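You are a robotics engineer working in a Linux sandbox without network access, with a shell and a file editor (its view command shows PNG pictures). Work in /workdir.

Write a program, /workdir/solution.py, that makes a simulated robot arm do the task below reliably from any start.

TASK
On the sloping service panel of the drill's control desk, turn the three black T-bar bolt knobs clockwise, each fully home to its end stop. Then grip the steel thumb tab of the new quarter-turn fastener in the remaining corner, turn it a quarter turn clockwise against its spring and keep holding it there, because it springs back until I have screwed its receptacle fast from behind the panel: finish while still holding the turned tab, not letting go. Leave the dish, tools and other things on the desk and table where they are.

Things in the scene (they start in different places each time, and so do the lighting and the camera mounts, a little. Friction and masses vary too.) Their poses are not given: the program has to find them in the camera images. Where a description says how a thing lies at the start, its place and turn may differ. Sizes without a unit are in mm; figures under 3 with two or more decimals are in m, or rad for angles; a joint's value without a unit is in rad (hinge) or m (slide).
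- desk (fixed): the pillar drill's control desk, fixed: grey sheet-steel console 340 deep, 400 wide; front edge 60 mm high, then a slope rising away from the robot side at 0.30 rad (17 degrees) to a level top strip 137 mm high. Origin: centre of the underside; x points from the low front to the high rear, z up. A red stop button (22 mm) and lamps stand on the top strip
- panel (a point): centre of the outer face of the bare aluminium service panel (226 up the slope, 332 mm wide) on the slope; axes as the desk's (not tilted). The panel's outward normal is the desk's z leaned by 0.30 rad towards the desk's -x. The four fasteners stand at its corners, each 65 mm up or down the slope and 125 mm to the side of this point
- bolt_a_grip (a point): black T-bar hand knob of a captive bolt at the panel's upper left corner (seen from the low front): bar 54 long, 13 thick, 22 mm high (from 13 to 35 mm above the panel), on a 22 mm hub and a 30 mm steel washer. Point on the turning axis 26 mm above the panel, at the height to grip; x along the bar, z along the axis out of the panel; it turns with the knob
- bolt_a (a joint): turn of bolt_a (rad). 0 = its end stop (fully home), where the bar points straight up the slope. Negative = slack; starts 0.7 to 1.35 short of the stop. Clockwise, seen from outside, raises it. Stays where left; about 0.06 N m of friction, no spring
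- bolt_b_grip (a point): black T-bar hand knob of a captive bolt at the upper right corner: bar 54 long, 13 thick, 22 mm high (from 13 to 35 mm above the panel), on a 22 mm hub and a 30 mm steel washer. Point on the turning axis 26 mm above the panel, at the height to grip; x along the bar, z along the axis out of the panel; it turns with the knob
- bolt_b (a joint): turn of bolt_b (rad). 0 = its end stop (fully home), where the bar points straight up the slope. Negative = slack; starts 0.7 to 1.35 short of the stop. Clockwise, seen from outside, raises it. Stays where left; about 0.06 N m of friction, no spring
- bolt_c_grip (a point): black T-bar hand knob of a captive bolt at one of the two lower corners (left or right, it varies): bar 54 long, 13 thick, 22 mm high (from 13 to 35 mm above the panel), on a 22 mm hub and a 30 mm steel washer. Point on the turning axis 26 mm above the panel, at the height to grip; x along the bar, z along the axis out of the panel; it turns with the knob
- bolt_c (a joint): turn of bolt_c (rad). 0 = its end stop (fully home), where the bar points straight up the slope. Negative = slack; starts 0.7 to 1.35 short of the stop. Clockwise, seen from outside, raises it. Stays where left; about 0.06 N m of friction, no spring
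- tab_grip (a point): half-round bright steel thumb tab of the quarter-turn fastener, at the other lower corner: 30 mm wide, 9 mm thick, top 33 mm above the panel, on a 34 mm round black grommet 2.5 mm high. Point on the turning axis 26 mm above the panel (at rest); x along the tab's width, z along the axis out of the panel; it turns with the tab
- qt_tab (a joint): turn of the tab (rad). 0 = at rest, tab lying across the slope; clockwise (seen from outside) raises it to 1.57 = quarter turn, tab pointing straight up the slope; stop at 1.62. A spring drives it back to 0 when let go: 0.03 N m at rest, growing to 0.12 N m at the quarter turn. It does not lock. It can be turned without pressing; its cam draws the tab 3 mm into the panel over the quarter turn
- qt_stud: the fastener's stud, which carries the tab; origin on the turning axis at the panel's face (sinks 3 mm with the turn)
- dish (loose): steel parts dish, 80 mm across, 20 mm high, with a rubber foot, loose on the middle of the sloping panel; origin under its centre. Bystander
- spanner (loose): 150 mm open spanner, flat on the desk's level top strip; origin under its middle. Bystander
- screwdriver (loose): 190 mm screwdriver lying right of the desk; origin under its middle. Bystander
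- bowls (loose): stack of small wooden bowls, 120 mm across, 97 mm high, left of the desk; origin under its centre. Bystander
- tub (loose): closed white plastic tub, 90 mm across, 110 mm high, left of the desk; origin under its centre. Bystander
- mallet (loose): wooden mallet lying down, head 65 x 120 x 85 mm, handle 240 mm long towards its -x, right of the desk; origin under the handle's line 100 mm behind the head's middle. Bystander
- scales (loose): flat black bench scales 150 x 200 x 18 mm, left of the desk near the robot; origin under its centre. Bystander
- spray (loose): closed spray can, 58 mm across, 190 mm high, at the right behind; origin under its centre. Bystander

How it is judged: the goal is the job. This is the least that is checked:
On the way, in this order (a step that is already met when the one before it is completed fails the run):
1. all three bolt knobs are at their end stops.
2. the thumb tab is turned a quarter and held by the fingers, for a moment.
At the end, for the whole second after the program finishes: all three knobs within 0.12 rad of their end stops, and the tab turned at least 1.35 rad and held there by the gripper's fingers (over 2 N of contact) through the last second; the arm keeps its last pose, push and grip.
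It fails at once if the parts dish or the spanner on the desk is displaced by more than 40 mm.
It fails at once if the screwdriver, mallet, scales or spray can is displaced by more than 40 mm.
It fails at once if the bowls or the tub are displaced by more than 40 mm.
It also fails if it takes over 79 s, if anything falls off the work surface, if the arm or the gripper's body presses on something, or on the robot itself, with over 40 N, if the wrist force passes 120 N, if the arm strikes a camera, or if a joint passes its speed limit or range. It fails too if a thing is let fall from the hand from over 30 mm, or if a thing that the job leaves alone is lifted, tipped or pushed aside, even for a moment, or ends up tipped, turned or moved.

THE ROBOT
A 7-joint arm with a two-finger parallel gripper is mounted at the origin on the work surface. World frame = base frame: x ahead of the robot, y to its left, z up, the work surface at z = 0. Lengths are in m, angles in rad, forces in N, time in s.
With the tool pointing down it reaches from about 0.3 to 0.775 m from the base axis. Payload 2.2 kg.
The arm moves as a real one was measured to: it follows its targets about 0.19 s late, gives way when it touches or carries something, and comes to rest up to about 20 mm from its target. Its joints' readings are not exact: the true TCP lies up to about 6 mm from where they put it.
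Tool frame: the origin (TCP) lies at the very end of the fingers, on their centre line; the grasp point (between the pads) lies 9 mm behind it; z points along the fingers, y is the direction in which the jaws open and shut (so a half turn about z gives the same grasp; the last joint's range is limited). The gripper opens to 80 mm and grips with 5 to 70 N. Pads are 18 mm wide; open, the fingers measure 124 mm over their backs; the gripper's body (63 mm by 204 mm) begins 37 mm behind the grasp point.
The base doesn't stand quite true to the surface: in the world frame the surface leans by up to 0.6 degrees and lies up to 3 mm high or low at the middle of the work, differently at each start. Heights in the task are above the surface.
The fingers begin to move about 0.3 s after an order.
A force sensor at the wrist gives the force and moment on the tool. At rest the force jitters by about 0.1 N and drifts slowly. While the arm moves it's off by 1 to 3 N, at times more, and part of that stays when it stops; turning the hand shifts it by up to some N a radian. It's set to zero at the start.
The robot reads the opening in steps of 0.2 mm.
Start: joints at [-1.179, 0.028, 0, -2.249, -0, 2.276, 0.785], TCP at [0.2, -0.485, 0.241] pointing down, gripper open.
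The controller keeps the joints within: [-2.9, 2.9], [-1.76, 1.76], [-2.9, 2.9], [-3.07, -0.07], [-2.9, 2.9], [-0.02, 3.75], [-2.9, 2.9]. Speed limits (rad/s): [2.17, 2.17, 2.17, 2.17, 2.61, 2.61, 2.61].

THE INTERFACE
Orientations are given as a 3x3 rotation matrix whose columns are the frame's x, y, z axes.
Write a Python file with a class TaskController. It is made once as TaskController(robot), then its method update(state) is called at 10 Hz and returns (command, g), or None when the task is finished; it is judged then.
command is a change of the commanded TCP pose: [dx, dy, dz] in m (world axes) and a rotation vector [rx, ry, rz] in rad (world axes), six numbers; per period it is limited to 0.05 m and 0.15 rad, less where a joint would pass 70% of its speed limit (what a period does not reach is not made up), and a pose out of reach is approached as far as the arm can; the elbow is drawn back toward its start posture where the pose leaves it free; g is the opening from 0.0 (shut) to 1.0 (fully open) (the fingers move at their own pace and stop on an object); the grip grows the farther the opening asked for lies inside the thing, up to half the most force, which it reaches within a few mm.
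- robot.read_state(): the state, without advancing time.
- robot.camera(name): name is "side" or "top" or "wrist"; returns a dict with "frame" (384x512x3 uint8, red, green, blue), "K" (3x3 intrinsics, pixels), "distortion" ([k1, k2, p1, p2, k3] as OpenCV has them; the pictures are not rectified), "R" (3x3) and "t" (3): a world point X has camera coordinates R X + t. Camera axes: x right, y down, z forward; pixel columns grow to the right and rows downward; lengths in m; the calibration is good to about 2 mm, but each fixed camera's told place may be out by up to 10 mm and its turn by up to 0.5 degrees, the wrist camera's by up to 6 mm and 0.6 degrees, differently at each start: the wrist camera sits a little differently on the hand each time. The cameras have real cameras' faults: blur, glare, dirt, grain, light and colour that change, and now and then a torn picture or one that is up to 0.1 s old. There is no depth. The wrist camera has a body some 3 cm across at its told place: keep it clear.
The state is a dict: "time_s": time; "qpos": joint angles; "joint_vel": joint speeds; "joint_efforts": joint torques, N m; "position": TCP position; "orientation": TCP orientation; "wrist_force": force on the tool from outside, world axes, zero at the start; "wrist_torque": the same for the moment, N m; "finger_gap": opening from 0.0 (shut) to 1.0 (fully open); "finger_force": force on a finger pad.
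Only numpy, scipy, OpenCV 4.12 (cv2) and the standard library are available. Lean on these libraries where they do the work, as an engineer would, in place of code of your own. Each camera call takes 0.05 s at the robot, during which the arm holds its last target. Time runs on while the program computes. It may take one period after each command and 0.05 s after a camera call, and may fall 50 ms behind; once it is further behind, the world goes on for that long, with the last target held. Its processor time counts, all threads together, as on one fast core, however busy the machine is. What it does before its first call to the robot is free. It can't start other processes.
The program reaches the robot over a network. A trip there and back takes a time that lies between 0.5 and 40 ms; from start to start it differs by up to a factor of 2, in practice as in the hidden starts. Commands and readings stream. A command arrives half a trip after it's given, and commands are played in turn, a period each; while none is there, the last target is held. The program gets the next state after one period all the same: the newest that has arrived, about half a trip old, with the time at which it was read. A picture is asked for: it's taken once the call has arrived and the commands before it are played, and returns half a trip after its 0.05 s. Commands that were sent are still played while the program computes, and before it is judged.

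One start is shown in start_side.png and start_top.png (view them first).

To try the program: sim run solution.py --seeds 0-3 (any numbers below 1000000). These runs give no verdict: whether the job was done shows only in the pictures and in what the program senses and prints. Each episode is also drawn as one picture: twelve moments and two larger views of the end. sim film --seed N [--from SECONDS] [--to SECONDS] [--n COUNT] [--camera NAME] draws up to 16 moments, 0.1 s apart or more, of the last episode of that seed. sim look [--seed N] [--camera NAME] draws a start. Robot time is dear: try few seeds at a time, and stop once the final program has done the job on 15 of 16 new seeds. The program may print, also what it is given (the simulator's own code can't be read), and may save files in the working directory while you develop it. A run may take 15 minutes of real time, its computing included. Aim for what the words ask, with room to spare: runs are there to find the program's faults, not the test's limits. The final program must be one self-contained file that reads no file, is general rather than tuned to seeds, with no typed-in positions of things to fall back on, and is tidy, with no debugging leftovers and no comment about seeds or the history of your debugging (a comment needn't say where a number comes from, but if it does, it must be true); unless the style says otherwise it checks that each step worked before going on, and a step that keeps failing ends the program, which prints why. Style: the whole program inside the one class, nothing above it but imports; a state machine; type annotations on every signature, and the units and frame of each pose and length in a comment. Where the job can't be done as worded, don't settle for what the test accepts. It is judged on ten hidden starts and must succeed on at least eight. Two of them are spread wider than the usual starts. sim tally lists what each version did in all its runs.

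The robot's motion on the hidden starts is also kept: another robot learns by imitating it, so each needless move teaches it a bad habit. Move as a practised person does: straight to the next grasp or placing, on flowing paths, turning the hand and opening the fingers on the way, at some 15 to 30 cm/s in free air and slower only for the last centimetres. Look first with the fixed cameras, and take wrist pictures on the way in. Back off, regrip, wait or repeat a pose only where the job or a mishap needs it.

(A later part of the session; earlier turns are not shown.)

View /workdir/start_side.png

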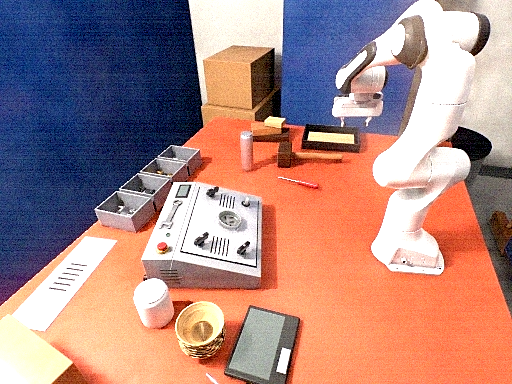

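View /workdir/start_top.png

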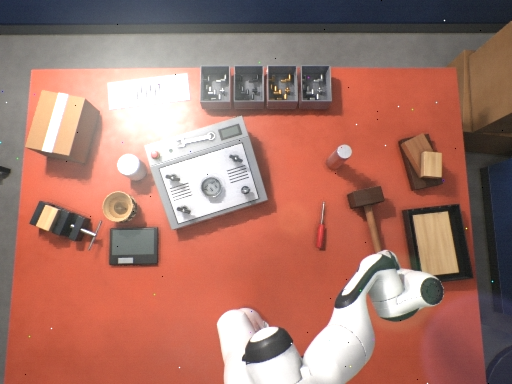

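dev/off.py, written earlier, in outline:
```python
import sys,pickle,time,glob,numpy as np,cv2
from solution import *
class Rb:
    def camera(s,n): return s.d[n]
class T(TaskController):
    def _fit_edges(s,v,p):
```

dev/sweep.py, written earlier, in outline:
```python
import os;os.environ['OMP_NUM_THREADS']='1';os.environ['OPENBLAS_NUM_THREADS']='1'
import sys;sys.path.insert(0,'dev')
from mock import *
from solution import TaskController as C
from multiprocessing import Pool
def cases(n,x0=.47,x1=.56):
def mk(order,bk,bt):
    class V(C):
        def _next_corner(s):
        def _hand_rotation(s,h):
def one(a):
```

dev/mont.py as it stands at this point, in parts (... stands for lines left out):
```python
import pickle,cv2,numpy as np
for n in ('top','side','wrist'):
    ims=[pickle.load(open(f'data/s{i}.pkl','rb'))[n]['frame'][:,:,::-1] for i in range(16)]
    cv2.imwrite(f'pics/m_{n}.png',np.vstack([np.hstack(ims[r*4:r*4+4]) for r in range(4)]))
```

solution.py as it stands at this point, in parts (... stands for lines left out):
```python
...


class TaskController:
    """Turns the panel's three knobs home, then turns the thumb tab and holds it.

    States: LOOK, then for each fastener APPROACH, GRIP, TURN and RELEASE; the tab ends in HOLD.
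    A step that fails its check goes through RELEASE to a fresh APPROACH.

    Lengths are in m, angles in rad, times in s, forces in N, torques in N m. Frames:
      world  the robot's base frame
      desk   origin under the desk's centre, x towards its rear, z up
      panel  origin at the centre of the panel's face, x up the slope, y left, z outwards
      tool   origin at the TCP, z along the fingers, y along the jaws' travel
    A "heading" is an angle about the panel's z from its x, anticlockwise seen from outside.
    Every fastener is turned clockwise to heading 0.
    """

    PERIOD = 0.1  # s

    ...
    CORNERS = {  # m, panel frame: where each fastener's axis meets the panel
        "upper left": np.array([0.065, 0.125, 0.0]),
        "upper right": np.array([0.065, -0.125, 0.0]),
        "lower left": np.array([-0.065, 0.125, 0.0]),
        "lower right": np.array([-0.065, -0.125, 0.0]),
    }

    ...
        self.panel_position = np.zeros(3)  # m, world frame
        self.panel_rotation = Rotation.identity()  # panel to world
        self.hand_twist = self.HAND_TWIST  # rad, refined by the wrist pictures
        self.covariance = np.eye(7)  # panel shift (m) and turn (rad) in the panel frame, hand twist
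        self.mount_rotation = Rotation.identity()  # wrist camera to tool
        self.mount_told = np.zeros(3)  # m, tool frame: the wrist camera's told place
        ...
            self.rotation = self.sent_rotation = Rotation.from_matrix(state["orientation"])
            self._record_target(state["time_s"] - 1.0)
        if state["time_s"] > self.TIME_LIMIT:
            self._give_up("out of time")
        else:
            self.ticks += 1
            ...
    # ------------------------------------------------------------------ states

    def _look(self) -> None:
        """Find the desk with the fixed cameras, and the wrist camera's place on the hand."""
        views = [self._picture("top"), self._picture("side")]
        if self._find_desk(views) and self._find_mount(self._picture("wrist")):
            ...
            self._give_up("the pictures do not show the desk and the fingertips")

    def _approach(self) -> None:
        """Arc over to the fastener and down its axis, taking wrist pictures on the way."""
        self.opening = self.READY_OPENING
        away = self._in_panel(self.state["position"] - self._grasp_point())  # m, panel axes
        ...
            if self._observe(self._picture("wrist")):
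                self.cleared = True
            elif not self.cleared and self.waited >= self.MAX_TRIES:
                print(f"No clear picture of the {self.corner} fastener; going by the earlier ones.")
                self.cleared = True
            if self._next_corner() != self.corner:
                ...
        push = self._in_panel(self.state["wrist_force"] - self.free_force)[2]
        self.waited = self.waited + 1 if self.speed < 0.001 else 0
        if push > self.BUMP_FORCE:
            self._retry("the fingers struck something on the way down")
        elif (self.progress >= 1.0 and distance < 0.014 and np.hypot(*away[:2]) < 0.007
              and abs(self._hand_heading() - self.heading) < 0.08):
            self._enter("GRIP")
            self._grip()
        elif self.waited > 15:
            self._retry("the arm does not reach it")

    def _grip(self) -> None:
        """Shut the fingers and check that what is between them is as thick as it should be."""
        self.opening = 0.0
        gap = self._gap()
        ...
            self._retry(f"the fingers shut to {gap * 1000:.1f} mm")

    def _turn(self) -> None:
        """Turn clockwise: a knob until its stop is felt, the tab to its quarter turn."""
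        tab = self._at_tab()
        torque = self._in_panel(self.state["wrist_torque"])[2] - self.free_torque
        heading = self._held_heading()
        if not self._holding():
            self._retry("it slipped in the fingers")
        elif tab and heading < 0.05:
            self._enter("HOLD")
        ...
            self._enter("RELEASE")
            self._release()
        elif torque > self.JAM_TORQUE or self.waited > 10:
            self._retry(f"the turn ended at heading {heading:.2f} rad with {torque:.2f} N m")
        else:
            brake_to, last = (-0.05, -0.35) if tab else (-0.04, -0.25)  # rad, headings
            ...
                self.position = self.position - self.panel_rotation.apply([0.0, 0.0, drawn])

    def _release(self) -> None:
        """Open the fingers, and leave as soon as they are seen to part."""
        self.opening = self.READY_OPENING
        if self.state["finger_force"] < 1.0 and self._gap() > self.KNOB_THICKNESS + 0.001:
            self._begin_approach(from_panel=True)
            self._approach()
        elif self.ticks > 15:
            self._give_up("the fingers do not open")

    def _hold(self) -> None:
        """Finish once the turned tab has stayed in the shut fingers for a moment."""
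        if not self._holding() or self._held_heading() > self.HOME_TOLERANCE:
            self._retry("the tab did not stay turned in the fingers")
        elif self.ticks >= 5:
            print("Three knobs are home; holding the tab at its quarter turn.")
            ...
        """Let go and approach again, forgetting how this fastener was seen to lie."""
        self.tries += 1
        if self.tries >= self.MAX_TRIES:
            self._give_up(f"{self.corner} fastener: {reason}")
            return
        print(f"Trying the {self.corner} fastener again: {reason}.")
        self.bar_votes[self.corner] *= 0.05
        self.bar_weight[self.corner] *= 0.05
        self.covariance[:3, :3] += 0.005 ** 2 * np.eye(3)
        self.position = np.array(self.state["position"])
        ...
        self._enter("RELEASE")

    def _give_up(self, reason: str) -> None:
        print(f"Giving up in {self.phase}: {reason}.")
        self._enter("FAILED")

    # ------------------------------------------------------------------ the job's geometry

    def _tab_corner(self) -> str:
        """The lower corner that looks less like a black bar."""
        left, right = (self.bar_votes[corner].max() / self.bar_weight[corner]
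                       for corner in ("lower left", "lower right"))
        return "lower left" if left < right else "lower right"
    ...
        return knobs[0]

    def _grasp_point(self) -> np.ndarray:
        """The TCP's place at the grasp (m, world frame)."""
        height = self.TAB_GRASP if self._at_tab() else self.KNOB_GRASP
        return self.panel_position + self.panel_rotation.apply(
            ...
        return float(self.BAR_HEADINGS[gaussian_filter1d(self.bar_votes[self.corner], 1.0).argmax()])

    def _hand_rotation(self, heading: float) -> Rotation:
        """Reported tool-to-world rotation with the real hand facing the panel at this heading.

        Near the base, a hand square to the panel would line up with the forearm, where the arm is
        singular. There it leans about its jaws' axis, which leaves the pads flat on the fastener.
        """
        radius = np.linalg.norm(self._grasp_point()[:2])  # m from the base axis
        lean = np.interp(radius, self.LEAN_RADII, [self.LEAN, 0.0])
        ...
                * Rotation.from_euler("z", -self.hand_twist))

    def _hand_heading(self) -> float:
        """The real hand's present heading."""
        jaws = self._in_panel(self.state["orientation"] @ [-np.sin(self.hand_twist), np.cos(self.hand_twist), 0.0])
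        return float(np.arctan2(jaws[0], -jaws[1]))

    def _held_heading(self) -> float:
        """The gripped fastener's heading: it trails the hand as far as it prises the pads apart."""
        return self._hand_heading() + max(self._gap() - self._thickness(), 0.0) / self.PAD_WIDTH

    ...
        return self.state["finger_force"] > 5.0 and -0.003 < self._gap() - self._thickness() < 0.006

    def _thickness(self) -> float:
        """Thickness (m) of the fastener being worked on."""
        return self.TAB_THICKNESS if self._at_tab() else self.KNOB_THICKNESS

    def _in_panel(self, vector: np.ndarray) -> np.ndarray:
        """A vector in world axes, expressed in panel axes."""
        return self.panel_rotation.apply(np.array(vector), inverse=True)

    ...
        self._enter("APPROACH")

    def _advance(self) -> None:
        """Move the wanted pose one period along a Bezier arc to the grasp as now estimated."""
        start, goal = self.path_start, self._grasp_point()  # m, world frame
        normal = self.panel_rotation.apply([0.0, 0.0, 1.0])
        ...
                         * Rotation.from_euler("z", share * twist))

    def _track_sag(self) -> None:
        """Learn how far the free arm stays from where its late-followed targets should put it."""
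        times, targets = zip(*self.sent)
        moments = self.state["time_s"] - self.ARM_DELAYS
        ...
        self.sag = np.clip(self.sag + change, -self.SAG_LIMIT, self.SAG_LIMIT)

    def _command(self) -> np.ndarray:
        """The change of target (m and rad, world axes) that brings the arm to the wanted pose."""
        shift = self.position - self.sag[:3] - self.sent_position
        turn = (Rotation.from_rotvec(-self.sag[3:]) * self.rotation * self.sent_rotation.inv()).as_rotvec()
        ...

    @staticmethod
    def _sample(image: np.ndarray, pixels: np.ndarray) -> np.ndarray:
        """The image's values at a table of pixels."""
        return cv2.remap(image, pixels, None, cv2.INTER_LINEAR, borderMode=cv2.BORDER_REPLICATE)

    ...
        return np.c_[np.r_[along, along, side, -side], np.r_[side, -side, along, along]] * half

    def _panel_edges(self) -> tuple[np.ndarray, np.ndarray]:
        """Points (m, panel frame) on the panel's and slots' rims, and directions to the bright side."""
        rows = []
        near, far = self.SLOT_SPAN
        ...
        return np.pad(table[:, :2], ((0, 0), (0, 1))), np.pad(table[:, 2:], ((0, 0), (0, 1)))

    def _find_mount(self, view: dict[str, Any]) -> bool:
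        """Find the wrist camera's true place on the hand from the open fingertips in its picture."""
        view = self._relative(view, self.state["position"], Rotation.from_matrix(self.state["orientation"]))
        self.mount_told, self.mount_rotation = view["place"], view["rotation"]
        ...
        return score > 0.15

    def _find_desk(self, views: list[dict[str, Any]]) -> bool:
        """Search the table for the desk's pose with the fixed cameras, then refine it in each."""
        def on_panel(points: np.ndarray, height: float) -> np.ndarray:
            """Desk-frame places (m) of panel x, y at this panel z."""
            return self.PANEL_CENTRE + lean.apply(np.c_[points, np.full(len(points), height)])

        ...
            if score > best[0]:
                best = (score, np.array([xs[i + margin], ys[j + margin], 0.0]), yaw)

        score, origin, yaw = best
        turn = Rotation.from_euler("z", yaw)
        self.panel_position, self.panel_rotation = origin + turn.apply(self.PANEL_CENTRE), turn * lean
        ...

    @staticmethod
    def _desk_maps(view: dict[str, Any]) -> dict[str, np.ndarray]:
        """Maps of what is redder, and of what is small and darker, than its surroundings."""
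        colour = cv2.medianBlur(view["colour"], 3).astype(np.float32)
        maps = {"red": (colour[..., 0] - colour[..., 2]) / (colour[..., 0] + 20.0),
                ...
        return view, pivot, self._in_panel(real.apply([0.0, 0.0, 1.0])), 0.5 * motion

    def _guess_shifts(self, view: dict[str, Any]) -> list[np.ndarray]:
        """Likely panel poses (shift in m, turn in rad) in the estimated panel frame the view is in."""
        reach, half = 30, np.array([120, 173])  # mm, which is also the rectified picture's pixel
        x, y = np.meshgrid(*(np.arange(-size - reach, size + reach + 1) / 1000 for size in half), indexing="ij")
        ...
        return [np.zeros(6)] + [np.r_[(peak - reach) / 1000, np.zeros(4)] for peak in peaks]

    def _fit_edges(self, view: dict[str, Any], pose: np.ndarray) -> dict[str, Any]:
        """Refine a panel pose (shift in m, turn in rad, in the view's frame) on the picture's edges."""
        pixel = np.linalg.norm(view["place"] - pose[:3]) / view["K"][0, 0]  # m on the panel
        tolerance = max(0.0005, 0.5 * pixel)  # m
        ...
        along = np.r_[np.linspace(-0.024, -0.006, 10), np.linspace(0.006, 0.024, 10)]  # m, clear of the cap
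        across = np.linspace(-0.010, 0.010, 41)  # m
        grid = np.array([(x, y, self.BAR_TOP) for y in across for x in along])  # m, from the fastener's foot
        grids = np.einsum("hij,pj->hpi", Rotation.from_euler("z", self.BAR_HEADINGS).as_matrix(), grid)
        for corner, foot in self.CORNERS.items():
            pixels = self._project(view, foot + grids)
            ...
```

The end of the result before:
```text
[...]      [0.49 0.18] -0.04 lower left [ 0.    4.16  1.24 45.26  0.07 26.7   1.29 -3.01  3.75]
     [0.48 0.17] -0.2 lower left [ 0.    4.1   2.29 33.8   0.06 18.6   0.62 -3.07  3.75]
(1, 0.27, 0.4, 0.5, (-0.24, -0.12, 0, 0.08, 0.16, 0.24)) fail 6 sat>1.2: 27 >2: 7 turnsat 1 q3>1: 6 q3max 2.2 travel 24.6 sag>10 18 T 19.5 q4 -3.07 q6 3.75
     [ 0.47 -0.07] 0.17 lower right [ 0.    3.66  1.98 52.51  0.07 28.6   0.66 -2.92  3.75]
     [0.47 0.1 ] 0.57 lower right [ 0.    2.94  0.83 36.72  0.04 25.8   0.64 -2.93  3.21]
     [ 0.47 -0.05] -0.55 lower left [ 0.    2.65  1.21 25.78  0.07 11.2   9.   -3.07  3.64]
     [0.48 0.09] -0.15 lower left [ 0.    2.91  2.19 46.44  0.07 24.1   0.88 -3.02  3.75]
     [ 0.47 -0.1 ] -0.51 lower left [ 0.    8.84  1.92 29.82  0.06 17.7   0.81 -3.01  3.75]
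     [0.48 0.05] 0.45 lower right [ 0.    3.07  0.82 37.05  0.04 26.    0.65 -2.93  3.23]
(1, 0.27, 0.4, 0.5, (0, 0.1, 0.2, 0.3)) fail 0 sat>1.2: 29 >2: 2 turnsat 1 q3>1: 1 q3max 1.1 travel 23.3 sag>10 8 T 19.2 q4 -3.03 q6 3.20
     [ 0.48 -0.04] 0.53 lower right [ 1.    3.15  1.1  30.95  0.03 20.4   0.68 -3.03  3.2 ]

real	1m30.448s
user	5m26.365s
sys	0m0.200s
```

```bash
cd /workdir; cat > solution.py <<'E'
from typing import Any, Callable

import cv2
import numpy as np
from scipy.interpolate import BPoly, make_interp_spline
from scipy.ndimage import gaussian_filter1d, maximum_filter
from scipy.spatial.transform import Rotation


class TaskController:
    """Turns the panel's three knobs home, then turns the thumb tab and holds it.

    States: LOOK, then for each fastener APPROACH, GRIP, TURN and RELEASE; the tab ends in HOLD.
    A step that fails its check goes through RELEASE to a fresh APPROACH, up to MAX_TRIES times.

    Lengths are in m, angles in rad, times in s, forces in N, torques in N m. Frames:
      world  the robot's base frame
      desk   origin under the desk's centre, x towards its rear, z up
      panel  origin at the centre of the panel's face, x up the slope, y left, z outwards
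      tool   origin at the TCP, z along the fingers, y along the jaws' travel
    A "heading" is an angle about the panel's z from its x, anticlockwise seen from outside.
    Every fastener is turned clockwise to heading 0.
    A "view" is a picture with its camera's "place" (m) and "rotation" in some stated frame.
    """

    PERIOD = 0.1  # s

    # Desk and panel.
    SLOPE = 0.30  # rad
    DESK_HALF = np.array([0.170, 0.200])  # m, desk x and y
    DESK_FRONT, DESK_TOP = 0.060, 0.137  # m, desk z
    PANEL_CENTRE = np.array([-0.0465, 0.0, 0.1015])  # m, desk frame
    PANEL_HALF = np.array([0.113, 0.166])  # m, panel x and y
    SLOT_ROWS = 0.0038 + 0.012 * np.arange(-2, 3)  # m, panel x of the vent slots
    SLOT_SPAN = (0.0772, 0.1528)  # m, panel |y| of their ends
    SLOT_HALF_WIDTH = 0.002  # m, along panel x
    CORNERS = {  # m, panel frame: where each fastener's axis meets the panel, in working order
        "lower right": np.array([-0.065, -0.125, 0.0]),
        "upper right": np.array([0.065, -0.125, 0.0]),
        "upper left": np.array([0.065, 0.125, 0.0]),
        "lower left": np.array([-0.065, 0.125, 0.0]),
    }

    # Fasteners.
    BAR_TOP = 0.034  # m, panel z of a knob's upper rims
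    BAR_HEADINGS = np.arange(-0.1, 1.52, 0.04)  # rad, headings tried in the pictures
    KNOB_THICKNESS, TAB_THICKNESS = 0.013, 0.009  # m, along tool y when gripped
    KNOB_GRASP, TAB_GRASP = 0.0205, 0.016  # m, panel z of the TCP at the grasp
    TAB_DRAW = 0.003  # m, how far the tab sinks along panel z over its quarter turn

    # Arm and hand.
    FULL_OPENING, READY_OPENING = 0.080, 0.042  # m between the pads, along tool y
    PAD_WIDTH = 0.018  # m, along tool x
    PAD_OUTLINE = np.array([  # m, tool frame: the open +y pad's rim as the wrist camera sees it
        [0.0057, 0.0500, -0.0020], [0.0057, 0.0402, -0.0020], [-0.0053, 0.0400, -0.0015],
        [-0.0088, 0.0400, -0.0065], [-0.0093, 0.0402, -0.0195], [-0.0093, 0.0500, -0.0195]])
    HAND_TWIST = 0.055  # rad about tool z, of the real hand from its reported orientation
    ARM_DELAYS = np.array([0.15, 0.23, 0.31])  # s; the TCP follows its targets' mean at these ages
    SAG_LIMIT = np.array([0.04] * 3 + [0.3] * 3)  # m and rad, world axes
    MAX_SHIFT, MAX_TURN = 0.035, 0.145  # m and rad per period, world axes

    # Motion.
    SPEED, END_SPEED = 0.28, 0.03  # m/s
    ACCELERATION, BRAKING = 0.7, 0.3  # m/s^2
    SPIN, CREEP_SPIN = 1.3, 0.2  # rad/s
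    SPIN_ACCELERATION = 3.5  # rad/s^2
    LEAN = 0.22  # rad, the most the hand leans from the panel's normal
    LEAN_RADII = (0.47, 0.56)  # m from world z: full lean within the first, none beyond the second
    PICTURE_RANGES = (0.15, 0.09)  # m from the TCP to the grasp, where wrist pictures are taken
    HOVER = 0.028  # m of path left untravelled until a picture is in and the hand has turned

    # Checks.
    GRIP_RANGE, GRIP_ASIDE = 0.014, 0.007  # m from the TCP to the grasp: in all, in panel x and y
    BUMP_FORCE, GRIP_FORCE = 15.0, 5.0  # N
    STOP_TORQUE, JAM_TORQUE = 0.28, 1.5  # N m
    HEADING_TOLERANCE = 0.10  # rad
    PATIENCE = 15  # periods
    MAX_TRIES = 3
    TIME_LIMIT = 75.0  # s

    def __init__(self, robot: Any) -> None:
        self.robot = robot
        self.steps: dict[str, Callable[[], None]] = {
            "LOOK": self._look, "APPROACH": self._approach, "GRIP": self._grip,
            "TURN": self._turn, "RELEASE": self._release, "HOLD": self._hold}
        self.phase = "LOOK"
        self.ticks = 0  # periods spent in this phase
        self.waited = 0  # periods spent waiting at the end of a motion
        self.tries = 0  # failures at the present fastener
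        self.state: dict[str, Any] = {}
        self.home: list[str] = []  # corners whose knobs are at their stops
        self.corner = ""  # the one being worked on

        self.edge_points, self.edge_normals = self._panel_edges()  # m and unit vectors, panel frame
        self.panel_position = np.zeros(3)  # m, world frame
        self.panel_rotation = Rotation.identity()  # panel to world
        self.hand_twist = self.HAND_TWIST  # rad, refined by the wrist pictures
        self.covariance = np.eye(7)  # of panel shift (m) and turn (rad), panel frame, and hand twist
        self.mount_rotation = Rotation.identity()  # wrist camera to tool
        self.mount_told = np.zeros(3)  # m, tool frame: the wrist camera's told place
        self.mount_found = np.zeros(3)  # m, tool frame: its place as the fingertips show it
        self.last_viewpoint: np.ndarray | None = None  # m, world frame: TCP at the last wrist fix
        self.bar_votes = {corner: np.zeros(len(self.BAR_HEADINGS)) for corner in self.CORNERS}
        self.bar_weight = {corner: 1e-6 for corner in self.CORNERS}

        self.position = np.zeros(3)  # m, world frame: where the TCP should be
        self.rotation = Rotation.identity()  # tool to world, as it should be reported
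        self.opening = self.FULL_OPENING  # m, along tool y
        self.sag = np.zeros(6)  # m and rad, world axes: how far the arm stays from its target
        self.sent_position = np.zeros(3)  # m, world frame: the arm's target
        self.sent_rotation = Rotation.identity()  # tool to world: the arm's target
        self.sent: list[tuple[float, np.ndarray]] = []  # s; past targets (m, quaternion), world frame

        self.path_start = np.zeros(3)  # m, world frame
        self.path_rotation = Rotation.identity()  # tool to world at the path's start
        self.from_panel = False  # whether the path starts at a fastener
        self.progress = 0.0  # the path's parameter, 0 to 1
        self.speed = 0.0  # m/s along the path
        self.picture_ranges: list[float] = []  # m, those of PICTURE_RANGES still to be passed
        self.sighted = False  # whether this approach has had its wrist picture
        self.heading = 0.0  # rad, wanted of the real hand
        self.spin = 0.0  # rad/s, clockwise
        self.free_force = np.zeros(3)  # N, world axes: the sensor's reading without contact
        self.free_torque = 0.0  # N m about the panel's z, likewise

    def update(self, state: dict[str, Any]) -> tuple[np.ndarray, float] | None:
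        self.state = state
        if not self.sent:
            self.position = self.sent_position = np.array(state["position"])
            self.rotation = self.sent_rotation = Rotation.from_matrix(state["orientation"])
            self._record_target(state["time_s"] - 1.0)
        if state["time_s"] > self.TIME_LIMIT:
            self._give_up("out of time")
        else:
            self.ticks += 1
            self.steps[self.phase]()
        if self.phase in ("DONE", "FAILED"):
            return None
        return self._command(), self.opening / self.FULL_OPENING

    # ------------------------------------------------------------------ states

    def _look(self) -> None:
        """Find the desk with the fixed cameras, and the wrist camera's place on the hand."""
        if self._find_desk([self._picture("top"), self._picture("side")]):
            self._find_mount(self._picture("wrist"))
            self._begin_approach(from_panel=False)
            self._approach()
        elif self.ticks >= self.MAX_TRIES:
            self._give_up("the fixed cameras do not show the desk")

    def _approach(self) -> None:
        """Arc over to the fastener and down its axis, taking wrist pictures on the way."""
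        self.opening = self.READY_OPENING
        away = self._in_panel(self.state["position"] - self._grasp_point())  # m, panel axes
        distance = np.linalg.norm(away)  # m
        due = [limit for limit in self.picture_ranges if distance < limit]
        if due or (self.waited and not self.sighted):
            self.picture_ranges = [limit for limit in self.picture_ranges if limit not in due]
            if self._observe(self._picture("wrist")):
                self.sighted = True
            elif not self.sighted and self.waited >= self.MAX_TRIES:
                print(f"No clear picture of the {self.corner} fastener; going by the earlier ones.")
                self.sighted = True
            if self._next_corner() != self.corner:
                self._begin_approach(from_panel=bool(self.home))
        self._advance()
        self._track_sag()
        self.waited = self.waited + 1 if self.speed < 0.001 else 0

        arrived = (self.progress >= 1.0 and distance < self.GRIP_RANGE
                   and np.linalg.norm(away[:2]) < self.GRIP_ASIDE
                   and abs(self._hand_heading() - self.heading) < self.HEADING_TOLERANCE)
        if self._in_panel(self.state["wrist_force"] - self.free_force)[2] > self.BUMP_FORCE:
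            self._retry("the fingers struck something on the way down")
        elif arrived:
            self._enter("GRIP")
            self._grip()
        elif self.waited > self.PATIENCE:
            self._retry("the arm does not reach it")

    def _grip(self) -> None:
        """Shut the fingers and check that what is between them is as thick as it should be."""
        self.opening = 0.0
        play = self._gap() - self._thickness()  # m, along tool y
        if play > 0.012:
            self._track_sag()
            self.free_force = np.array(self.state["wrist_force"])
            self.free_torque = self._in_panel(self.state["wrist_torque"])[2]
        if self._holding() and play < 0.002:
            self.spin = 0.0
            self._enter("TURN")
            self._turn()
        elif self.ticks > self.PATIENCE:
            self._retry(f"the fingers shut to {self._gap() * 1000:.1f} mm")

    def _turn(self) -> None:
        """Turn clockwise: a knob until its stop is felt, the tab to its quarter turn."""
        tab = self._at_tab()
        torque = self._in_panel(self.state["wrist_torque"])[2] - self.free_torque
        heading = self._held_heading()
        if not self._holding():
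            self._retry("it slipped in the fingers")
        elif tab and heading < self.HEADING_TOLERANCE / 2:
            self._enter("HOLD")
        elif not tab and torque > self.STOP_TORQUE and abs(heading) < self.HEADING_TOLERANCE:
            self.rotation = self._hand_rotation(self._hand_heading() - 0.03)  # Just on the stop.
            self.home.append(self.corner)
            self.tries = 0
            self._enter("RELEASE")
            self._release()
        elif torque > self.JAM_TORQUE or self.waited > self.PATIENCE:
            self._retry(f"the turn ended at heading {heading:.2f} rad with {torque:.2f} N m")
        else:
            # The wrist gives under load, so its target runs a little past heading 0.
            brake_to, last = (-0.05, -0.35) if tab else (-0.04, -0.25)  # rad, headings
            braking = np.sqrt(self.SPIN_ACCELERATION * max(self.heading - brake_to, 0.0))
            self.spin = min(self.SPIN, self.spin + self.SPIN_ACCELERATION * self.PERIOD,
                            max(braking, self.CREEP_SPIN))
            self.heading = max(self.heading - self.spin * self.PERIOD, last)
            self.waited += self.heading == last
            drawn = self.TAB_DRAW * (1.0 - self.heading / (np.pi / 2)) if tab else 0.0  # m, panel -z
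            self.position = self._grasp_point() - self.panel_rotation.apply([0.0, 0.0, drawn])
            self.rotation = self._hand_rotation(self.heading)

    def _release(self) -> None:
        """Open the fingers, and leave as soon as they are seen to part."""
        self.opening = self.READY_OPENING
        if self.state["finger_force"] < 1.0 and self._gap() > self.KNOB_THICKNESS + 0.001:
            self._begin_approach(from_panel=True)
            self._approach()
        elif self.ticks > self.PATIENCE:
            self._give_up("the fingers do not open")

    def _hold(self) -> None:
        """Finish once the turned tab has stayed in the shut fingers for a moment."""
        if not self._holding() or self._held_heading() > self.HEADING_TOLERANCE:
            self._retry("the tab did not stay turned in the fingers")
        elif self.ticks >= 5:
            print(f"Three knobs are home; holding the tab, turned {np.pi / 2 - self._held_heading():.2f} rad.")
            self._enter("DONE")

    def _enter(self, phase: str) -> None:
        self.phase, self.ticks, self.waited = phase, 0, 0

    def _retry(self, reason: str) -> None:
        """Let go and approach again, largely forgetting how this fastener was seen to lie."""
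        self.tries += 1
        if self.tries >= self.MAX_TRIES:
            self._give_up(f"{self.corner} fastener: {reason}")
            return
        print(f"Trying the {self.corner} fastener again: {reason}.")
        self.bar_votes[self.corner] *= 0.05
        self.bar_weight[self.corner] *= 0.05
        self.covariance[:3, :3] += 0.005 ** 2 * np.eye(3)  # m^2, panel frame
        self.position = np.array(self.state["position"])
        self.rotation = Rotation.from_matrix(self.state["orientation"])
        self.opening = self.READY_OPENING
        self._enter("RELEASE")

    def _give_up(self, reason: str) -> None:
        print(f"Giving up in {self.phase}: {reason}.")
        self._enter("FAILED")

    # ------------------------------------------------------------------ the job's geometry

    def _tab_corner(self) -> str:
        """The lower corner that looks less like a black bar."""
        left, right = (self.bar_votes[corner].max() / self.bar_weight[corner]
                       for corner in ("lower left", "lower right"))
        return "lower left" if left < right else "lower right"

    def _at_tab(self) -> bool:
        return len(self.home) == 3

    def _next_corner(self) -> str:
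        """The next fastener on the way round the panel; the tab is last."""
        corners = [corner for corner in self.CORNERS if corner not in self.home]
        if len(corners) > 1 and self._tab_corner() in corners:
            corners.remove(self._tab_corner())
        return corners[0]

    def _grasp_point(self) -> np.ndarray:
        """The TCP's place at the grasp (m, world frame)."""
        height = self.TAB_GRASP if self._at_tab() else self.KNOB_GRASP  # m, panel z
        return self.panel_position + self.panel_rotation.apply(self.CORNERS[self.corner] + [0.0, 0.0, height])

    def _grasp_heading(self) -> float:
        if self._at_tab():
            return np.pi / 2
        return float(self.BAR_HEADINGS[gaussian_filter1d(self.bar_votes[self.corner], 1.0).argmax()])

    def _hand_rotation(self, heading: float) -> Rotation:
        """Reported tool-to-world rotation with the real hand facing the panel at this heading.

        Near the base, a hand square to the panel would line up with the forearm, where the arm is
        singular. There it leans about its jaws' axis, which leaves the pads flat on the fastener.
        """
        radius = np.linalg.norm(self._grasp_point()[:2])  # m from world z
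        lean = np.interp(radius, self.LEAN_RADII, [self.LEAN, 0.0])
        return (self.panel_rotation * Rotation.from_euler("ZXY", [heading, np.pi, -lean])
                * Rotation.from_euler("z", -self.hand_twist))

    def _hand_heading(self) -> float:
        """The real hand's present heading."""
        jaws = self._in_panel(self.state["orientation"] @ [-np.sin(self.hand_twist), np.cos(self.hand_twist), 0])
        return float(np.arctan2(jaws[0], -jaws[1]))

    def _held_heading(self) -> float:
        """The gripped fastener's heading: it trails the hand as far as it prises the pads apart."""
        return self._hand_heading() + max(self._gap() - self._thickness(), 0.0) / self.PAD_WIDTH

    def _holding(self) -> bool:
        play = self._gap() - self._thickness()  # m, along tool y
        return self.state["finger_force"] > self.GRIP_FORCE and -0.003 < play < 0.006

    def _thickness(self) -> float:
        """Thickness (m) of the fastener being worked on."""
        return self.TAB_THICKNESS if self._at_tab() else self.KNOB_THICKNESS

    def _gap(self) -> float:
        """Distance between the pads (m, along tool y)."""
        return self.state["finger_gap"] * self.FULL_OPENING

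    def _in_panel(self, vector: np.ndarray) -> np.ndarray:
        """A vector in world axes, expressed in panel axes."""
        return self.panel_rotation.apply(np.array(vector), inverse=True)

    # ------------------------------------------------------------------ motion

    def _begin_approach(self, from_panel: bool) -> None:
        self.corner = self._next_corner()
        self.path_start, self.path_rotation = self.position, self.rotation
        self.from_panel = from_panel
        self.progress = self.speed = 0.0
        self.sighted = False
        distance = np.linalg.norm(self._grasp_point() - self.position)  # m
        self.picture_ranges = [limit for limit in self.PICTURE_RANGES if limit < 0.75 * distance]
        self._enter("APPROACH")

    def _advance(self) -> None:
        """Move the wanted pose one period along a Bezier arc to the grasp as now estimated."""
        start, goal = self.path_start, self._grasp_point()  # m, world frame
        normal = self.panel_rotation.apply([0.0, 0.0, 1.0])
        if self.from_panel:
            handles = [start + 0.10 * normal, goal + 0.11 * normal]  # m, world frame
        else:
            above = goal + 0.18 * normal  # m, world frame
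            handles = [0.6 * start + 0.4 * above + [0.0, 0.0, 0.04], above]  # m, world frame
        curve = BPoly(np.array([start, *handles, goal])[:, None], [0.0, 1.0])
        samples = np.linspace(0.0, 1.0, 201)
        travelled = np.r_[0.0, np.cumsum(np.linalg.norm(np.diff(curve(samples), axis=0), axis=1))]  # m

        # The hand turns in mid-path, and the long way round if need be, to suit the last joint.
        self.heading = self._grasp_heading()
        goal_rotation = self._hand_rotation(self.heading)  # tool to world
        change = self.path_rotation.inv() * goal_rotation
        twist = 2.0 - (2.0 - 2 * np.arctan2(*change.as_quat()[2:])) % (2 * np.pi)  # rad about tool z
        swing = (change * Rotation.from_euler("z", -twist)).as_rotvec()  # rad, tool axes
        turned = np.clip((samples - 0.08) / 0.74 if self.from_panel else samples / 0.85, 0.0, 1.0)
        turned = 0.5 * turned + 0.5 * turned ** 2 * (3.0 - 2.0 * turned)

        free = self.sighted and (self.sent_rotation.inv() * goal_rotation).magnitude() < 0.4
        here = np.interp(self.progress, samples, travelled)  # m along the path
        left = max(travelled[-1] - here - (0.0 if free else self.HOVER), 0.0)  # m along the path
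        braking = np.sqrt(2 * self.BRAKING * left) - self.BRAKING * self.PERIOD
        speed = min(self.SPEED, self.speed + self.ACCELERATION * self.PERIOD,
                    max(braking, self.END_SPEED), left / self.PERIOD)
        progress = np.interp(here + speed * self.PERIOD + 1e-9, travelled, samples)

        # Neither the hand nor the last joint, which also undoes the base's sweep, may outrun SPIN.
        swept = np.arctan2(goal[1], goal[0]) - np.arctan2(start[1], start[0])  # rad about world z
        angle = max(np.hypot(twist, np.linalg.norm(swing)), abs(twist + swept), 1e-6)
        most = np.interp(self.progress, samples, turned) + self.SPIN * self.PERIOD / angle
        if most < 1.0:
            progress = min(progress, np.interp(most, turned, samples))
        self.speed = (np.interp(progress, samples, travelled) - here) / self.PERIOD
        self.progress = float(progress)

        share = np.interp(progress, samples, turned)
        self.position = curve(progress)
        self.rotation = (self.path_rotation * Rotation.from_rotvec(share * swing)
                         * Rotation.from_euler("z", share * twist))

    def _track_sag(self) -> None:
        """Learn how far the free arm stays from where its late-followed targets should put it."""
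        times, targets = zip(*self.sent)
        moments = self.state["time_s"] - self.ARM_DELAYS
        late = np.column_stack([np.interp(moments, times, column) for column in np.transpose(targets)])
        turn = Rotation.from_matrix(self.state["orientation"]) * Rotation.from_quat(late[:, 3:]).mean().inv()
        error = np.r_[self.state["position"] - late[:, :3].mean(axis=0), turn.as_rotvec()]  # m, rad, world axes

        # A fast arm's error is mostly lag, above all along its way, and is not learnt.
        velocity = (late[0, :3] - late[-1, :3]) / np.ptp(self.ARM_DELAYS)  # m/s, world axes
        spin = 2 * np.linalg.norm(late[0, 3:] - late[-1, 3:]) / np.ptp(self.ARM_DELAYS)  # rad/s
        gain = 0.3 / (1.0 + velocity @ velocity / 0.1 ** 2 + (spin / 0.4) ** 2)
        change = gain * (error - self.sag)
        change[:3] -= velocity * (velocity @ change[:3]) / (velocity @ velocity + 0.015 ** 2)
        self.sag = np.clip(self.sag + change, -self.SAG_LIMIT, self.SAG_LIMIT)

    def _command(self) -> np.ndarray:
        """The change of target (m and rad, world axes) that brings the arm to the wanted pose."""
        shift = self.position - self.sag[:3] - self.sent_position
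        turn = (Rotation.from_rotvec(-self.sag[3:]) * self.rotation * self.sent_rotation.inv()).as_rotvec()
        shift *= self.MAX_SHIFT / max(np.linalg.norm(shift), self.MAX_SHIFT)
        turn *= self.MAX_TURN / max(np.linalg.norm(turn), self.MAX_TURN)
        now = self.robot.read_state()["time_s"]
        if now > self.sent[-1][0] + 1e-3:
            self._record_target(now)
        self.sent_position = self.sent_position + shift
        self.sent_rotation = Rotation.from_rotvec(turn) * self.sent_rotation
        self._record_target(max(now, self.sent[-1][0]) + self.PERIOD)
        return np.r_[shift, turn]

    def _record_target(self, time: float) -> None:
        quaternion = self.sent_rotation.as_quat()
        if self.sent and quaternion @ self.sent[-1][1][3:] < 0.0:
            quaternion = -quaternion
        self.sent = self.sent[-15:] + [(time, np.r_[self.sent_position, quaternion])]

    # ------------------------------------------------------------------ pictures

    def _picture(self, name: str) -> dict[str, Any]:
        """An undistorted view in the world frame."""
        raw = self.robot.camera(name)
        colour = cv2.undistort(raw["frame"], raw["K"], raw["distortion"])
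        grey = cv2.GaussianBlur(cv2.cvtColor(colour, cv2.COLOR_RGB2GRAY).astype(np.float32), (0, 0), 0.7)
        usable = np.zeros(grey.shape, np.float32)
        usable[8:-8, 8:-8] = 1.0
        return {"name": name, "colour": colour, "log": np.log(grey + 8.0), "usable": usable, "K": raw["K"],
                "rotation": Rotation.from_matrix(raw["R"].T), "place": -raw["R"].T @ raw["t"]}

    @staticmethod
    def _project(view: dict[str, Any], points: np.ndarray) -> np.ndarray:
        """Pixels of points (m, in the view's frame)."""
        rays = (points - view["place"]) @ (view["rotation"].as_matrix() @ view["K"].T)
        return (rays[..., :2] / np.maximum(rays[..., 2:], 1e-3)).astype(np.float32)

    @staticmethod
    def _sample(image: np.ndarray, pixels: np.ndarray) -> np.ndarray:
        """The image's values at a table of pixels."""
        return cv2.remap(image, pixels, None, cv2.INTER_LINEAR, borderMode=cv2.BORDER_REPLICATE)

    @staticmethod
    def _relative(view: dict[str, Any], position: np.ndarray, rotation: Rotation) -> dict[str, Any]:
        """The view in another frame, whose pose (m, rotation) is given in the view's present one."""
        return {**view, "place": rotation.apply(view["place"] - position, inverse=True),
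                "rotation": rotation.inv() * view["rotation"]}

    @staticmethod
    def _rim(half: np.ndarray, count: int) -> np.ndarray:
        """Points (m, from its centre) along the four sides of a rectangle with these half sizes."""
        along, side = np.linspace(-0.9, 0.9, count), np.ones(count)
        return np.c_[np.r_[along, along, side, -side], np.r_[side, -side, along, along]] * half

    def _panel_edges(self) -> tuple[np.ndarray, np.ndarray]:
        """Points (m, panel frame) on the panel's and slots' rims, and directions to the bright side."""
        rows = []
        near, far = self.SLOT_SPAN
        half_x, half_y = self.PANEL_HALF
        for side in (-1, 1):
            for x in self.SLOT_ROWS:
                rows += [(x + rim * self.SLOT_HALF_WIDTH, side * y, rim, 0)
                         for y in np.linspace(near + 0.005, far - 0.005, 8) for rim in (-1, 1)]
                rows += [(x, side * near, 0, -side), (x, side * far, 0, side)]
            rows += [(side * half_x, y, -side, 0) for y in np.linspace(-0.97, 0.97, 64) * half_y]
            rows += [(x, side * half_y, 0, -side) for x in np.linspace(-0.96, 0.96, 48) * half_x]
        table = np.array(rows)
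        return np.pad(table[:, :2], ((0, 0), (0, 1))), np.pad(table[:, 2:], ((0, 0), (0, 1)))

    def _find_mount(self, view: dict[str, Any]) -> None:
        """Find the wrist camera's true place on the hand from the open fingertips in its picture."""
        view = self._relative(view, self.state["position"], Rotation.from_matrix(self.state["orientation"]))
        self.mount_told, self.mount_rotation = view["place"], view["rotation"]
        red = cv2.GaussianBlur(view["colour"][..., 0].astype(np.float32), (0, 0), 1.0)
        gradient = np.dstack(np.gradient(red)[::-1])
        gradient /= np.linalg.norm(gradient, axis=2, keepdims=True) + 12.0

        outline = make_interp_spline(np.arange(6), self.PAD_OUTLINE, k=1)
        steps = np.arange(0.1, 5.0, 0.2)
        points = np.vstack([outline(steps), outline(steps) * [1, -1, 1]])  # m, tool frame, both pads
        tangents = np.vstack([outline(steps, 1), outline(steps, 1) * [-1, 1, -1]])
        along = self._project(view, points + 0.1 * tangents) - self._project(view, points)
        outwards = along[:, ::-1] * [-1, 1] / np.linalg.norm(along, axis=1, keepdims=True)

        offset, score = np.zeros(3), 0.0  # m, tool frame
        for reach, count in ((0.008, 21), (0.0012, 9)):  # m along each tool axis, trials along it
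            axis = np.linspace(-reach, reach, count)
            trials = offset + np.stack(np.meshgrid(axis, axis, axis), axis=-1).reshape(-1, 3)
            found = self._sample(gradient, self._project(view, points - trials[:, None]))
            scores = np.einsum("tpk,pk->t", found, outwards) / len(points)
            offset, score = trials[scores.argmax()], scores.max()
        if score < 0.15:
            print("The fingertips are not clear in the wrist picture; going by the camera's told place.")
            offset = np.zeros(3)
        self.mount_found = self.mount_told + offset

    def _find_desk(self, views: list[dict[str, Any]]) -> bool:
        """Search the table for the desk's pose with the fixed cameras, then refine it in each."""
        def on_panel(points: np.ndarray, height: float) -> np.ndarray:
            """Desk-frame places (m) of panel x, y at this panel z."""
            return self.PANEL_CENTRE + slope.apply(np.c_[points, np.full(len(points), height)])

        slope = Rotation.from_euler("y", -self.SLOPE)  # panel to desk
        depth = self._rim(self.DESK_HALF, 7)[:, 0] + self.DESK_HALF[0]  # m, desk x from the front
        heights = np.minimum(self.DESK_FRONT + depth * np.tan(self.SLOPE), self.DESK_TOP)  # m, desk z
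        features = [  # desk-frame points (m), the map they are looked up in, their joint weight
            (np.c_[self._rim(self.DESK_HALF - 0.012, 7), heights], "red", -0.6),
            (np.c_[self._rim(self.DESK_HALF + 0.012, 7), heights], "red", 0.6),
            (on_panel(self._rim(self.PANEL_HALF + 0.002, 9), 0.0), "dark", 1.0),
            (on_panel(np.array(list(self.CORNERS.values()))[:, :2], 0.015), "dark", 0.5)]

        cell, margin = 0.005, 58  # m; cells from the desk's centre to beyond its corners
        xs, ys = np.arange(0.05, 1.15, cell), np.arange(-0.7, 0.8, cell)  # m, world frame
        table = np.dstack(np.meshgrid(xs, ys, indexing="ij"))
        points, layers, weights = [], [], []
        for view in views:
            maps = self._desk_maps(view)
            seen_at: dict[int, np.ndarray] = {}  # pixels of the table's cells, by world z in cm
            for group, kind, weight in features:
                if kind == "red" and view["name"] != "top":
                    continue
                for point in group:
                    level = round(point[2] * 100)
                    if level not in seen_at:
                        lifted = np.dstack([table, np.full(table.shape[:2], level / 100)])  # m, world frame
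                        seen_at[level] = self._project(view, lifted)
                    points.append(point)
                    layers.append(self._sample(maps[kind], seen_at[level]))
                    weights.append(weight / len(group))

        rows, columns = len(xs) - 2 * margin, len(ys) - 2 * margin
        best = (-np.inf, np.zeros(3), 0.0)  # score, desk origin (m, world frame), yaw (rad)
        for yaw in np.arange(-0.88, 0.89, 0.04):
            cells = np.rint(Rotation.from_euler("z", yaw).apply(points)[:, :2] / cell).astype(int) + margin
            total = np.zeros((rows, columns), np.float32)
            for (i, j), layer, weight in zip(cells, layers, weights):
                cv2.scaleAdd(layer[i:i + rows, j:j + columns], weight, total, total)
            _, score, _, (j, i) = cv2.minMaxLoc(total)
            if score > best[0]:
                best = (score, np.array([xs[i + margin], ys[j + margin], 0.0]), yaw)
        score, origin, yaw = best
        if score < 1.5:
            return False

        turn = Rotation.from_euler("z", yaw)  # desk to world
        self.panel_position, self.panel_rotation = origin + turn.apply(self.PANEL_CENTRE), turn * slope
        doubt = [0.012, 0.012, 0.004, 0.007, 0.007, 0.03]  # m and rad, desk axes
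        spread = np.kron(np.eye(2), slope.inv().as_matrix()) * doubt
        self.covariance = np.diag([0.0] * 6 + [0.03 ** 2])
        self.covariance[:6, :6] = spread @ spread.T
        if not any([self._observe(view) for view in views]):
            for view in views:
                self._vote_on_bars(self._relative(view, self.panel_position, self.panel_rotation))
        return True

    @staticmethod
    def _desk_maps(view: dict[str, Any]) -> dict[str, np.ndarray]:
        """Maps of what is redder, and of what is small and darker, than its surroundings."""
        colour = cv2.medianBlur(view["colour"], 3).astype(np.float32)
        maps = {"red": (colour[..., 0] - colour[..., 2]) / (colour[..., 0] + 20.0),
                "dark": cv2.morphologyEx(view["log"], cv2.MORPH_BLACKHAT, np.ones((11, 11)))}
        for kind, image in maps.items():
            detail = cv2.GaussianBlur(image, (0, 0), 1.2) - cv2.blur(image, (21, 21))
            contrast = np.sqrt(np.abs(cv2.blur(detail ** 2, (61, 61))))
            maps[kind] = np.clip(detail / (contrast + 0.005), -2, 2)
        return maps

    def _observe(self, view: dict[str, Any]) -> bool:
        """Register the panel in a world-frame view; if that works, update its pose and the bars."""
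        if view["name"] == "wrist":
            view, pivot, axis, stale = self._on_real_hand(view)
            place_error = 0.001  # m
        else:
            pivot = self._in_panel(view["place"] - self.panel_position)  # m, panel frame
            axis, stale = np.zeros(3), np.zeros(6)
            place_error = 0.006  # m
        view = self._relative(view, self.panel_position, self.panel_rotation)
        fit = max((self._fit_edges(view, guess) for guess in self._guess_shifts(view)), key=self._support)
        if fit["on_slots"] < 30 or fit["matched"] < max(60, 0.65 * fit["visible"]):
            return False
        pose = fit["pose"]  # m and rad, in the panel frame as estimated so far

        # Kalman update. The joints' errors change as the arm moves; a camera's turn it about the pivot.
        if view["name"] == "wrist":
            if self.last_viewpoint is not None:
                moved = np.linalg.norm(self.state["position"] - self.last_viewpoint)  # m
                self.covariance[:3, :3] += (0.015 * moved) ** 2 * np.eye(3)
            self.last_viewpoint = np.array(self.state["position"])
        about_pivot = np.vstack([np.cross(pivot, np.eye(3)).T, np.eye(3)])
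        noise = (4.0 * fit["covariance"] + 0.006 ** 2 * about_pivot @ about_pivot.T
                 + np.diag([place_error ** 2] * 3 + [0.0] * 3) + np.outer(stale, stale))
        model = np.c_[np.eye(6), -about_pivot @ axis]
        if pose @ np.linalg.solve(model @ self.covariance @ model.T + noise, pose) > 30.0:
            if fit["matched"] < max(100, 0.85 * fit["visible"]):
                return False
            self.covariance[:6, :6] += np.outer(pose, pose)  # So good a fit overrules the estimate.
        gain = self.covariance @ model.T @ np.linalg.inv(model @ self.covariance @ model.T + noise)
        correction = gain @ pose
        self.covariance = self.covariance - gain @ model @ self.covariance
        self.panel_position = self.panel_position + self.panel_rotation.apply(correction[:3])
        self.panel_rotation = self.panel_rotation * Rotation.from_rotvec(correction[3:6])
        self.hand_twist += correction[6]
        self._vote_on_bars(self._relative(view, pose[:3], Rotation.from_rotvec(pose[3:])))
        return True

    @staticmethod
    def _support(fit: dict[str, Any]) -> float:
        return fit["matched"] - 0.5 * fit["visible"]

    def _on_real_hand(self, view: dict[str, Any]) -> tuple[dict[str, Any], np.ndarray, np.ndarray, np.ndarray]:
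        """Correct a world-frame wrist view's pose and mask its fingers.

        Also returns, in the panel frame, the TCP (m), the tool's axis, and the hand's motion
        (m and rad) in the time by which a picture may be old.
        """
        reported = view["rotation"] * self.mount_rotation.inv()  # tool to world
        tcp = view["place"] - reported.apply(self.mount_told)  # m, world frame
        real = reported * Rotation.from_euler("z", self.hand_twist)  # tool to world
        view = {**view, "place": tcp + real.apply(self.mount_found), "rotation": real * self.mount_rotation}
        section = ((-0.002, 0.001), (0.018, 0.001), (-0.002, -0.04), (0.04, -0.04))  # m, tool y and z from a pad
        for side in (-1, 1):
            finger = [(x, side * (self._gap() / 2 + y), z)  # m, tool frame
                      for x in (-0.012, 0.011) for y, z in section]
            hull = cv2.convexHull(self._project(view, tcp + real.apply(finger)).astype(np.int32))
            cv2.fillConvexPoly(view["usable"], hull, 0.0)

        pivot = self._in_panel(tcp - self.panel_position)
        turned = self._in_panel((reported * Rotation.from_matrix(self.state["orientation"]).inv()).as_rotvec())
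        motion = np.r_[self._in_panel(tcp - self.state["position"]) + np.cross(pivot, turned), turned]
        return view, pivot, self._in_panel(real.apply([0.0, 0.0, 1.0])), 0.5 * motion

    def _guess_shifts(self, view: dict[str, Any]) -> list[np.ndarray]:
        """Likely panel poses (shift in m, turn in rad) in the estimated panel frame the view is in."""
        reach, half = 30, np.array([120, 173])  # mm along panel x and y, a rectified pixel each
        x, y = np.meshgrid(*(np.arange(-size - reach, size + reach + 1) / 1000 for size in half), indexing="ij")
        pixels = self._project(view, np.dstack([x, y, np.zeros_like(x)]))
        gradient = np.dstack(np.gradient(cv2.GaussianBlur(self._sample(view["log"], pixels), (0, 0), 1.0)))
        gradient *= (self._sample(view["usable"], pixels) / (np.linalg.norm(gradient, axis=2) + 0.04))[..., None]
        template = np.zeros((*(2 * half + 1), 2), np.float32)
        cells = np.rint(self.edge_points[:, :2] * 1000).astype(int) + half
        template[cells[:, 0], cells[:, 1]] = self.edge_normals[:, :2]
        scores = cv2.matchTemplate(gradient, template, cv2.TM_CCORR)
        peaks = np.argwhere(scores == maximum_filter(scores, 9))
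        peaks = peaks[np.argsort(-scores[peaks[:, 0], peaks[:, 1]])[:3]]
        return [np.zeros(6)] + [np.r_[(peak - reach) / 1000, np.zeros(4)] for peak in peaks]

    def _fit_edges(self, view: dict[str, Any], pose: np.ndarray) -> dict[str, Any]:
        """Refine a panel pose (shift in m, turn in rad, in the view's frame) on the picture's edges."""
        pixel = np.linalg.norm(view["place"] - pose[:3]) / view["K"][0, 0]  # m on the panel
        tolerance = max(0.0005, 0.5 * pixel)  # m on the panel
        # The seventh unknown (m) is how far glare or blur has pushed every edge to its bright side.
        prior = np.diag(np.array([0.05, 0.05, 0.008, 0.008, 0.008, 0.08, 0.0003]) ** -2)
        for reach in (0.0055, 0.004, 0.003, 0.0025):  # m on the panel, searched across each edge
            local = self._relative(view, pose[:3], Rotation.from_rotvec(pose[3:]))
            offsets = np.linspace(-1.0, 1.0, 23) * max(reach, 1.5 * pixel)  # m on the panel
            pixels = self._project(local, self.edge_points[:, None] + offsets[:, None] * self.edge_normals[:, None])
            visible = self._sample(view["usable"], pixels).min(axis=1) > 0.5
            slopes = gaussian_filter1d(self._sample(view["log"], pixels), 1.2, order=1, mode="nearest")
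            peak = slopes.argmax(axis=1)
            steep = slopes.max(axis=1) * pixel / (offsets[1] - offsets[0]) > 0.02
            found = visible & steep & (peak > 1) & (peak < len(offsets) - 2)
            if found.sum() < 30:
                return {"matched": 0, "on_slots": 0, "visible": len(visible)}

            # Each edge found must lie in the plane through the camera and its line in the picture.
            points, normals, offset = self.edge_points[found], self.edge_normals[found], offsets[peak[found]]
            sight = points + offset[:, None] * normals - local["place"]  # m, panel frame
            planes = np.cross(np.cross(normals, [0.0, 0.0, 1.0]), sight)
            planes /= tolerance * np.linalg.norm(planes, axis=1, keepdims=True)
            design = np.c_[planes, np.cross(points, planes), np.sum(planes * normals, axis=1)]
            target = design[:, 6] * offset
            misfit = 0.3 * target
            for _ in range(6):
                weighted = design.T / (1.0 + misfit ** 2)
                information = weighted @ design + prior
                change = np.linalg.solve(information, weighted @ target - prior @ np.r_[pose, 0.0])
                misfit = design @ change - target
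            pose = pose + change[:6]
        matched = np.abs(misfit) < 1.5
        on_slots = np.all(np.abs(points[:, :2]) < self.PANEL_HALF, axis=1)
        return {"pose": pose, "covariance": np.linalg.inv(information)[:6, :6], "visible": int(visible.sum()),
                "matched": int(matched.sum()), "on_slots": int(np.sum(matched & on_slots))}

    def _vote_on_bars(self, view: dict[str, Any]) -> None:
        """Score each heading at each corner by how well a dark bar's top fits a panel-frame view."""
        along = np.r_[np.linspace(-0.024, -0.006, 10), np.linspace(0.006, 0.024, 10)]  # m, clear of the cap
        across = np.linspace(-0.010, 0.010, 41)  # m, across the bar
        grid = np.array([(x, y, self.BAR_TOP) for y in across for x in along])  # m, from the fastener's foot
        grids = np.einsum("hij,pj->hpi", Rotation.from_euler("z", self.BAR_HEADINGS).as_matrix(), grid)
        for corner, foot in self.CORNERS.items():
            pixels = self._project(view, foot + grids)
            if corner in self.home or self._sample(view["usable"], pixels).mean() < 0.9:
                continue
            profiles = self._sample(view["log"], pixels).reshape(-1, len(across), len(along)).mean(axis=2)
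            slopes = np.gradient(profiles, axis=1)
            self.bar_votes[corner] += slopes[:, across > 0.002].max(axis=1) - slopes[:, across < -0.002].min(axis=1)
            self.bar_weight[corner] += 1.0
E
sed -i "s/# Kalman update. The joints' errors change as the arm moves; a camera's turn it about the pivot./# Kalman update. The joints' errors change as the arm moves; a camera's error turns about the pivot./" solution.py
sed 's/^        score, origin, yaw = best/        score, origin, yaw = best; self.ds=score/; s/^        if score < 0.15:/        self.ms=score\n&/' solution.py > dev/v2.py
python3 - <<'E'
import sys;sys.path.insert(0,'dev')
from off import *
import v2,v1
ds=[];ms=[];nd=[];agree=0
for i in range(48):
    r=Rb();r.d=pickle.load(open(f'data/s{i}.pkl','rb'));c=v2.TaskController(r);c.state=r.d['st']
    c._find_desk([c._picture('top'),c._picture('side')]);c._find_mount(c._picture('wrist'));ds.append(c.ds);ms.append(c.ms)
    b=v2.TaskController(r);b._observe=lambda v:False;b._find_desk([c._picture('top'),c._picture('side')]);agree+=b._tab_corner()==c._tab_corner()
print(np.sort(ds)[:6].round(2).tolist(),np.sort(ms)[:6].round(2).tolist(),agree)
E
cat > dev/sweep4b.py <<'E'
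import sys;sys.path.insert(0,'dev')
from sweep import *
def one(c):
    o,ph=run(C,*c,K=.035)
    return ph=='DONE',o[:,8].max(),abs(o[:,3]).max(),abs(np.diff(o[:,1:8],axis=0)).sum(),o[:,10].max(),o[-1,0],o[o[:,11]>0,8].max() if (o[:,11]>0).any() else 9,o[:,4].min(),o[:,6].max()
if __name__=='__main__':
    with Pool(4) as p: rep('',p.map(one,cases(60,.48,.66)))
E
python3 dev/sweep4b.py
```

```text
[2.25, 2.58, 2.59, 2.91, 3.29, 3.34] [0.57, 0.59, 0.6, 0.6, 0.61, 0.61] 48
 fail 0 sat>1.2: 1 >2: 0 turnsat 0 q3>1: 0 q3max 0.7 travel 22.4 sag>10 0 T 19.1 q4 -2.88 q6 3.16
```

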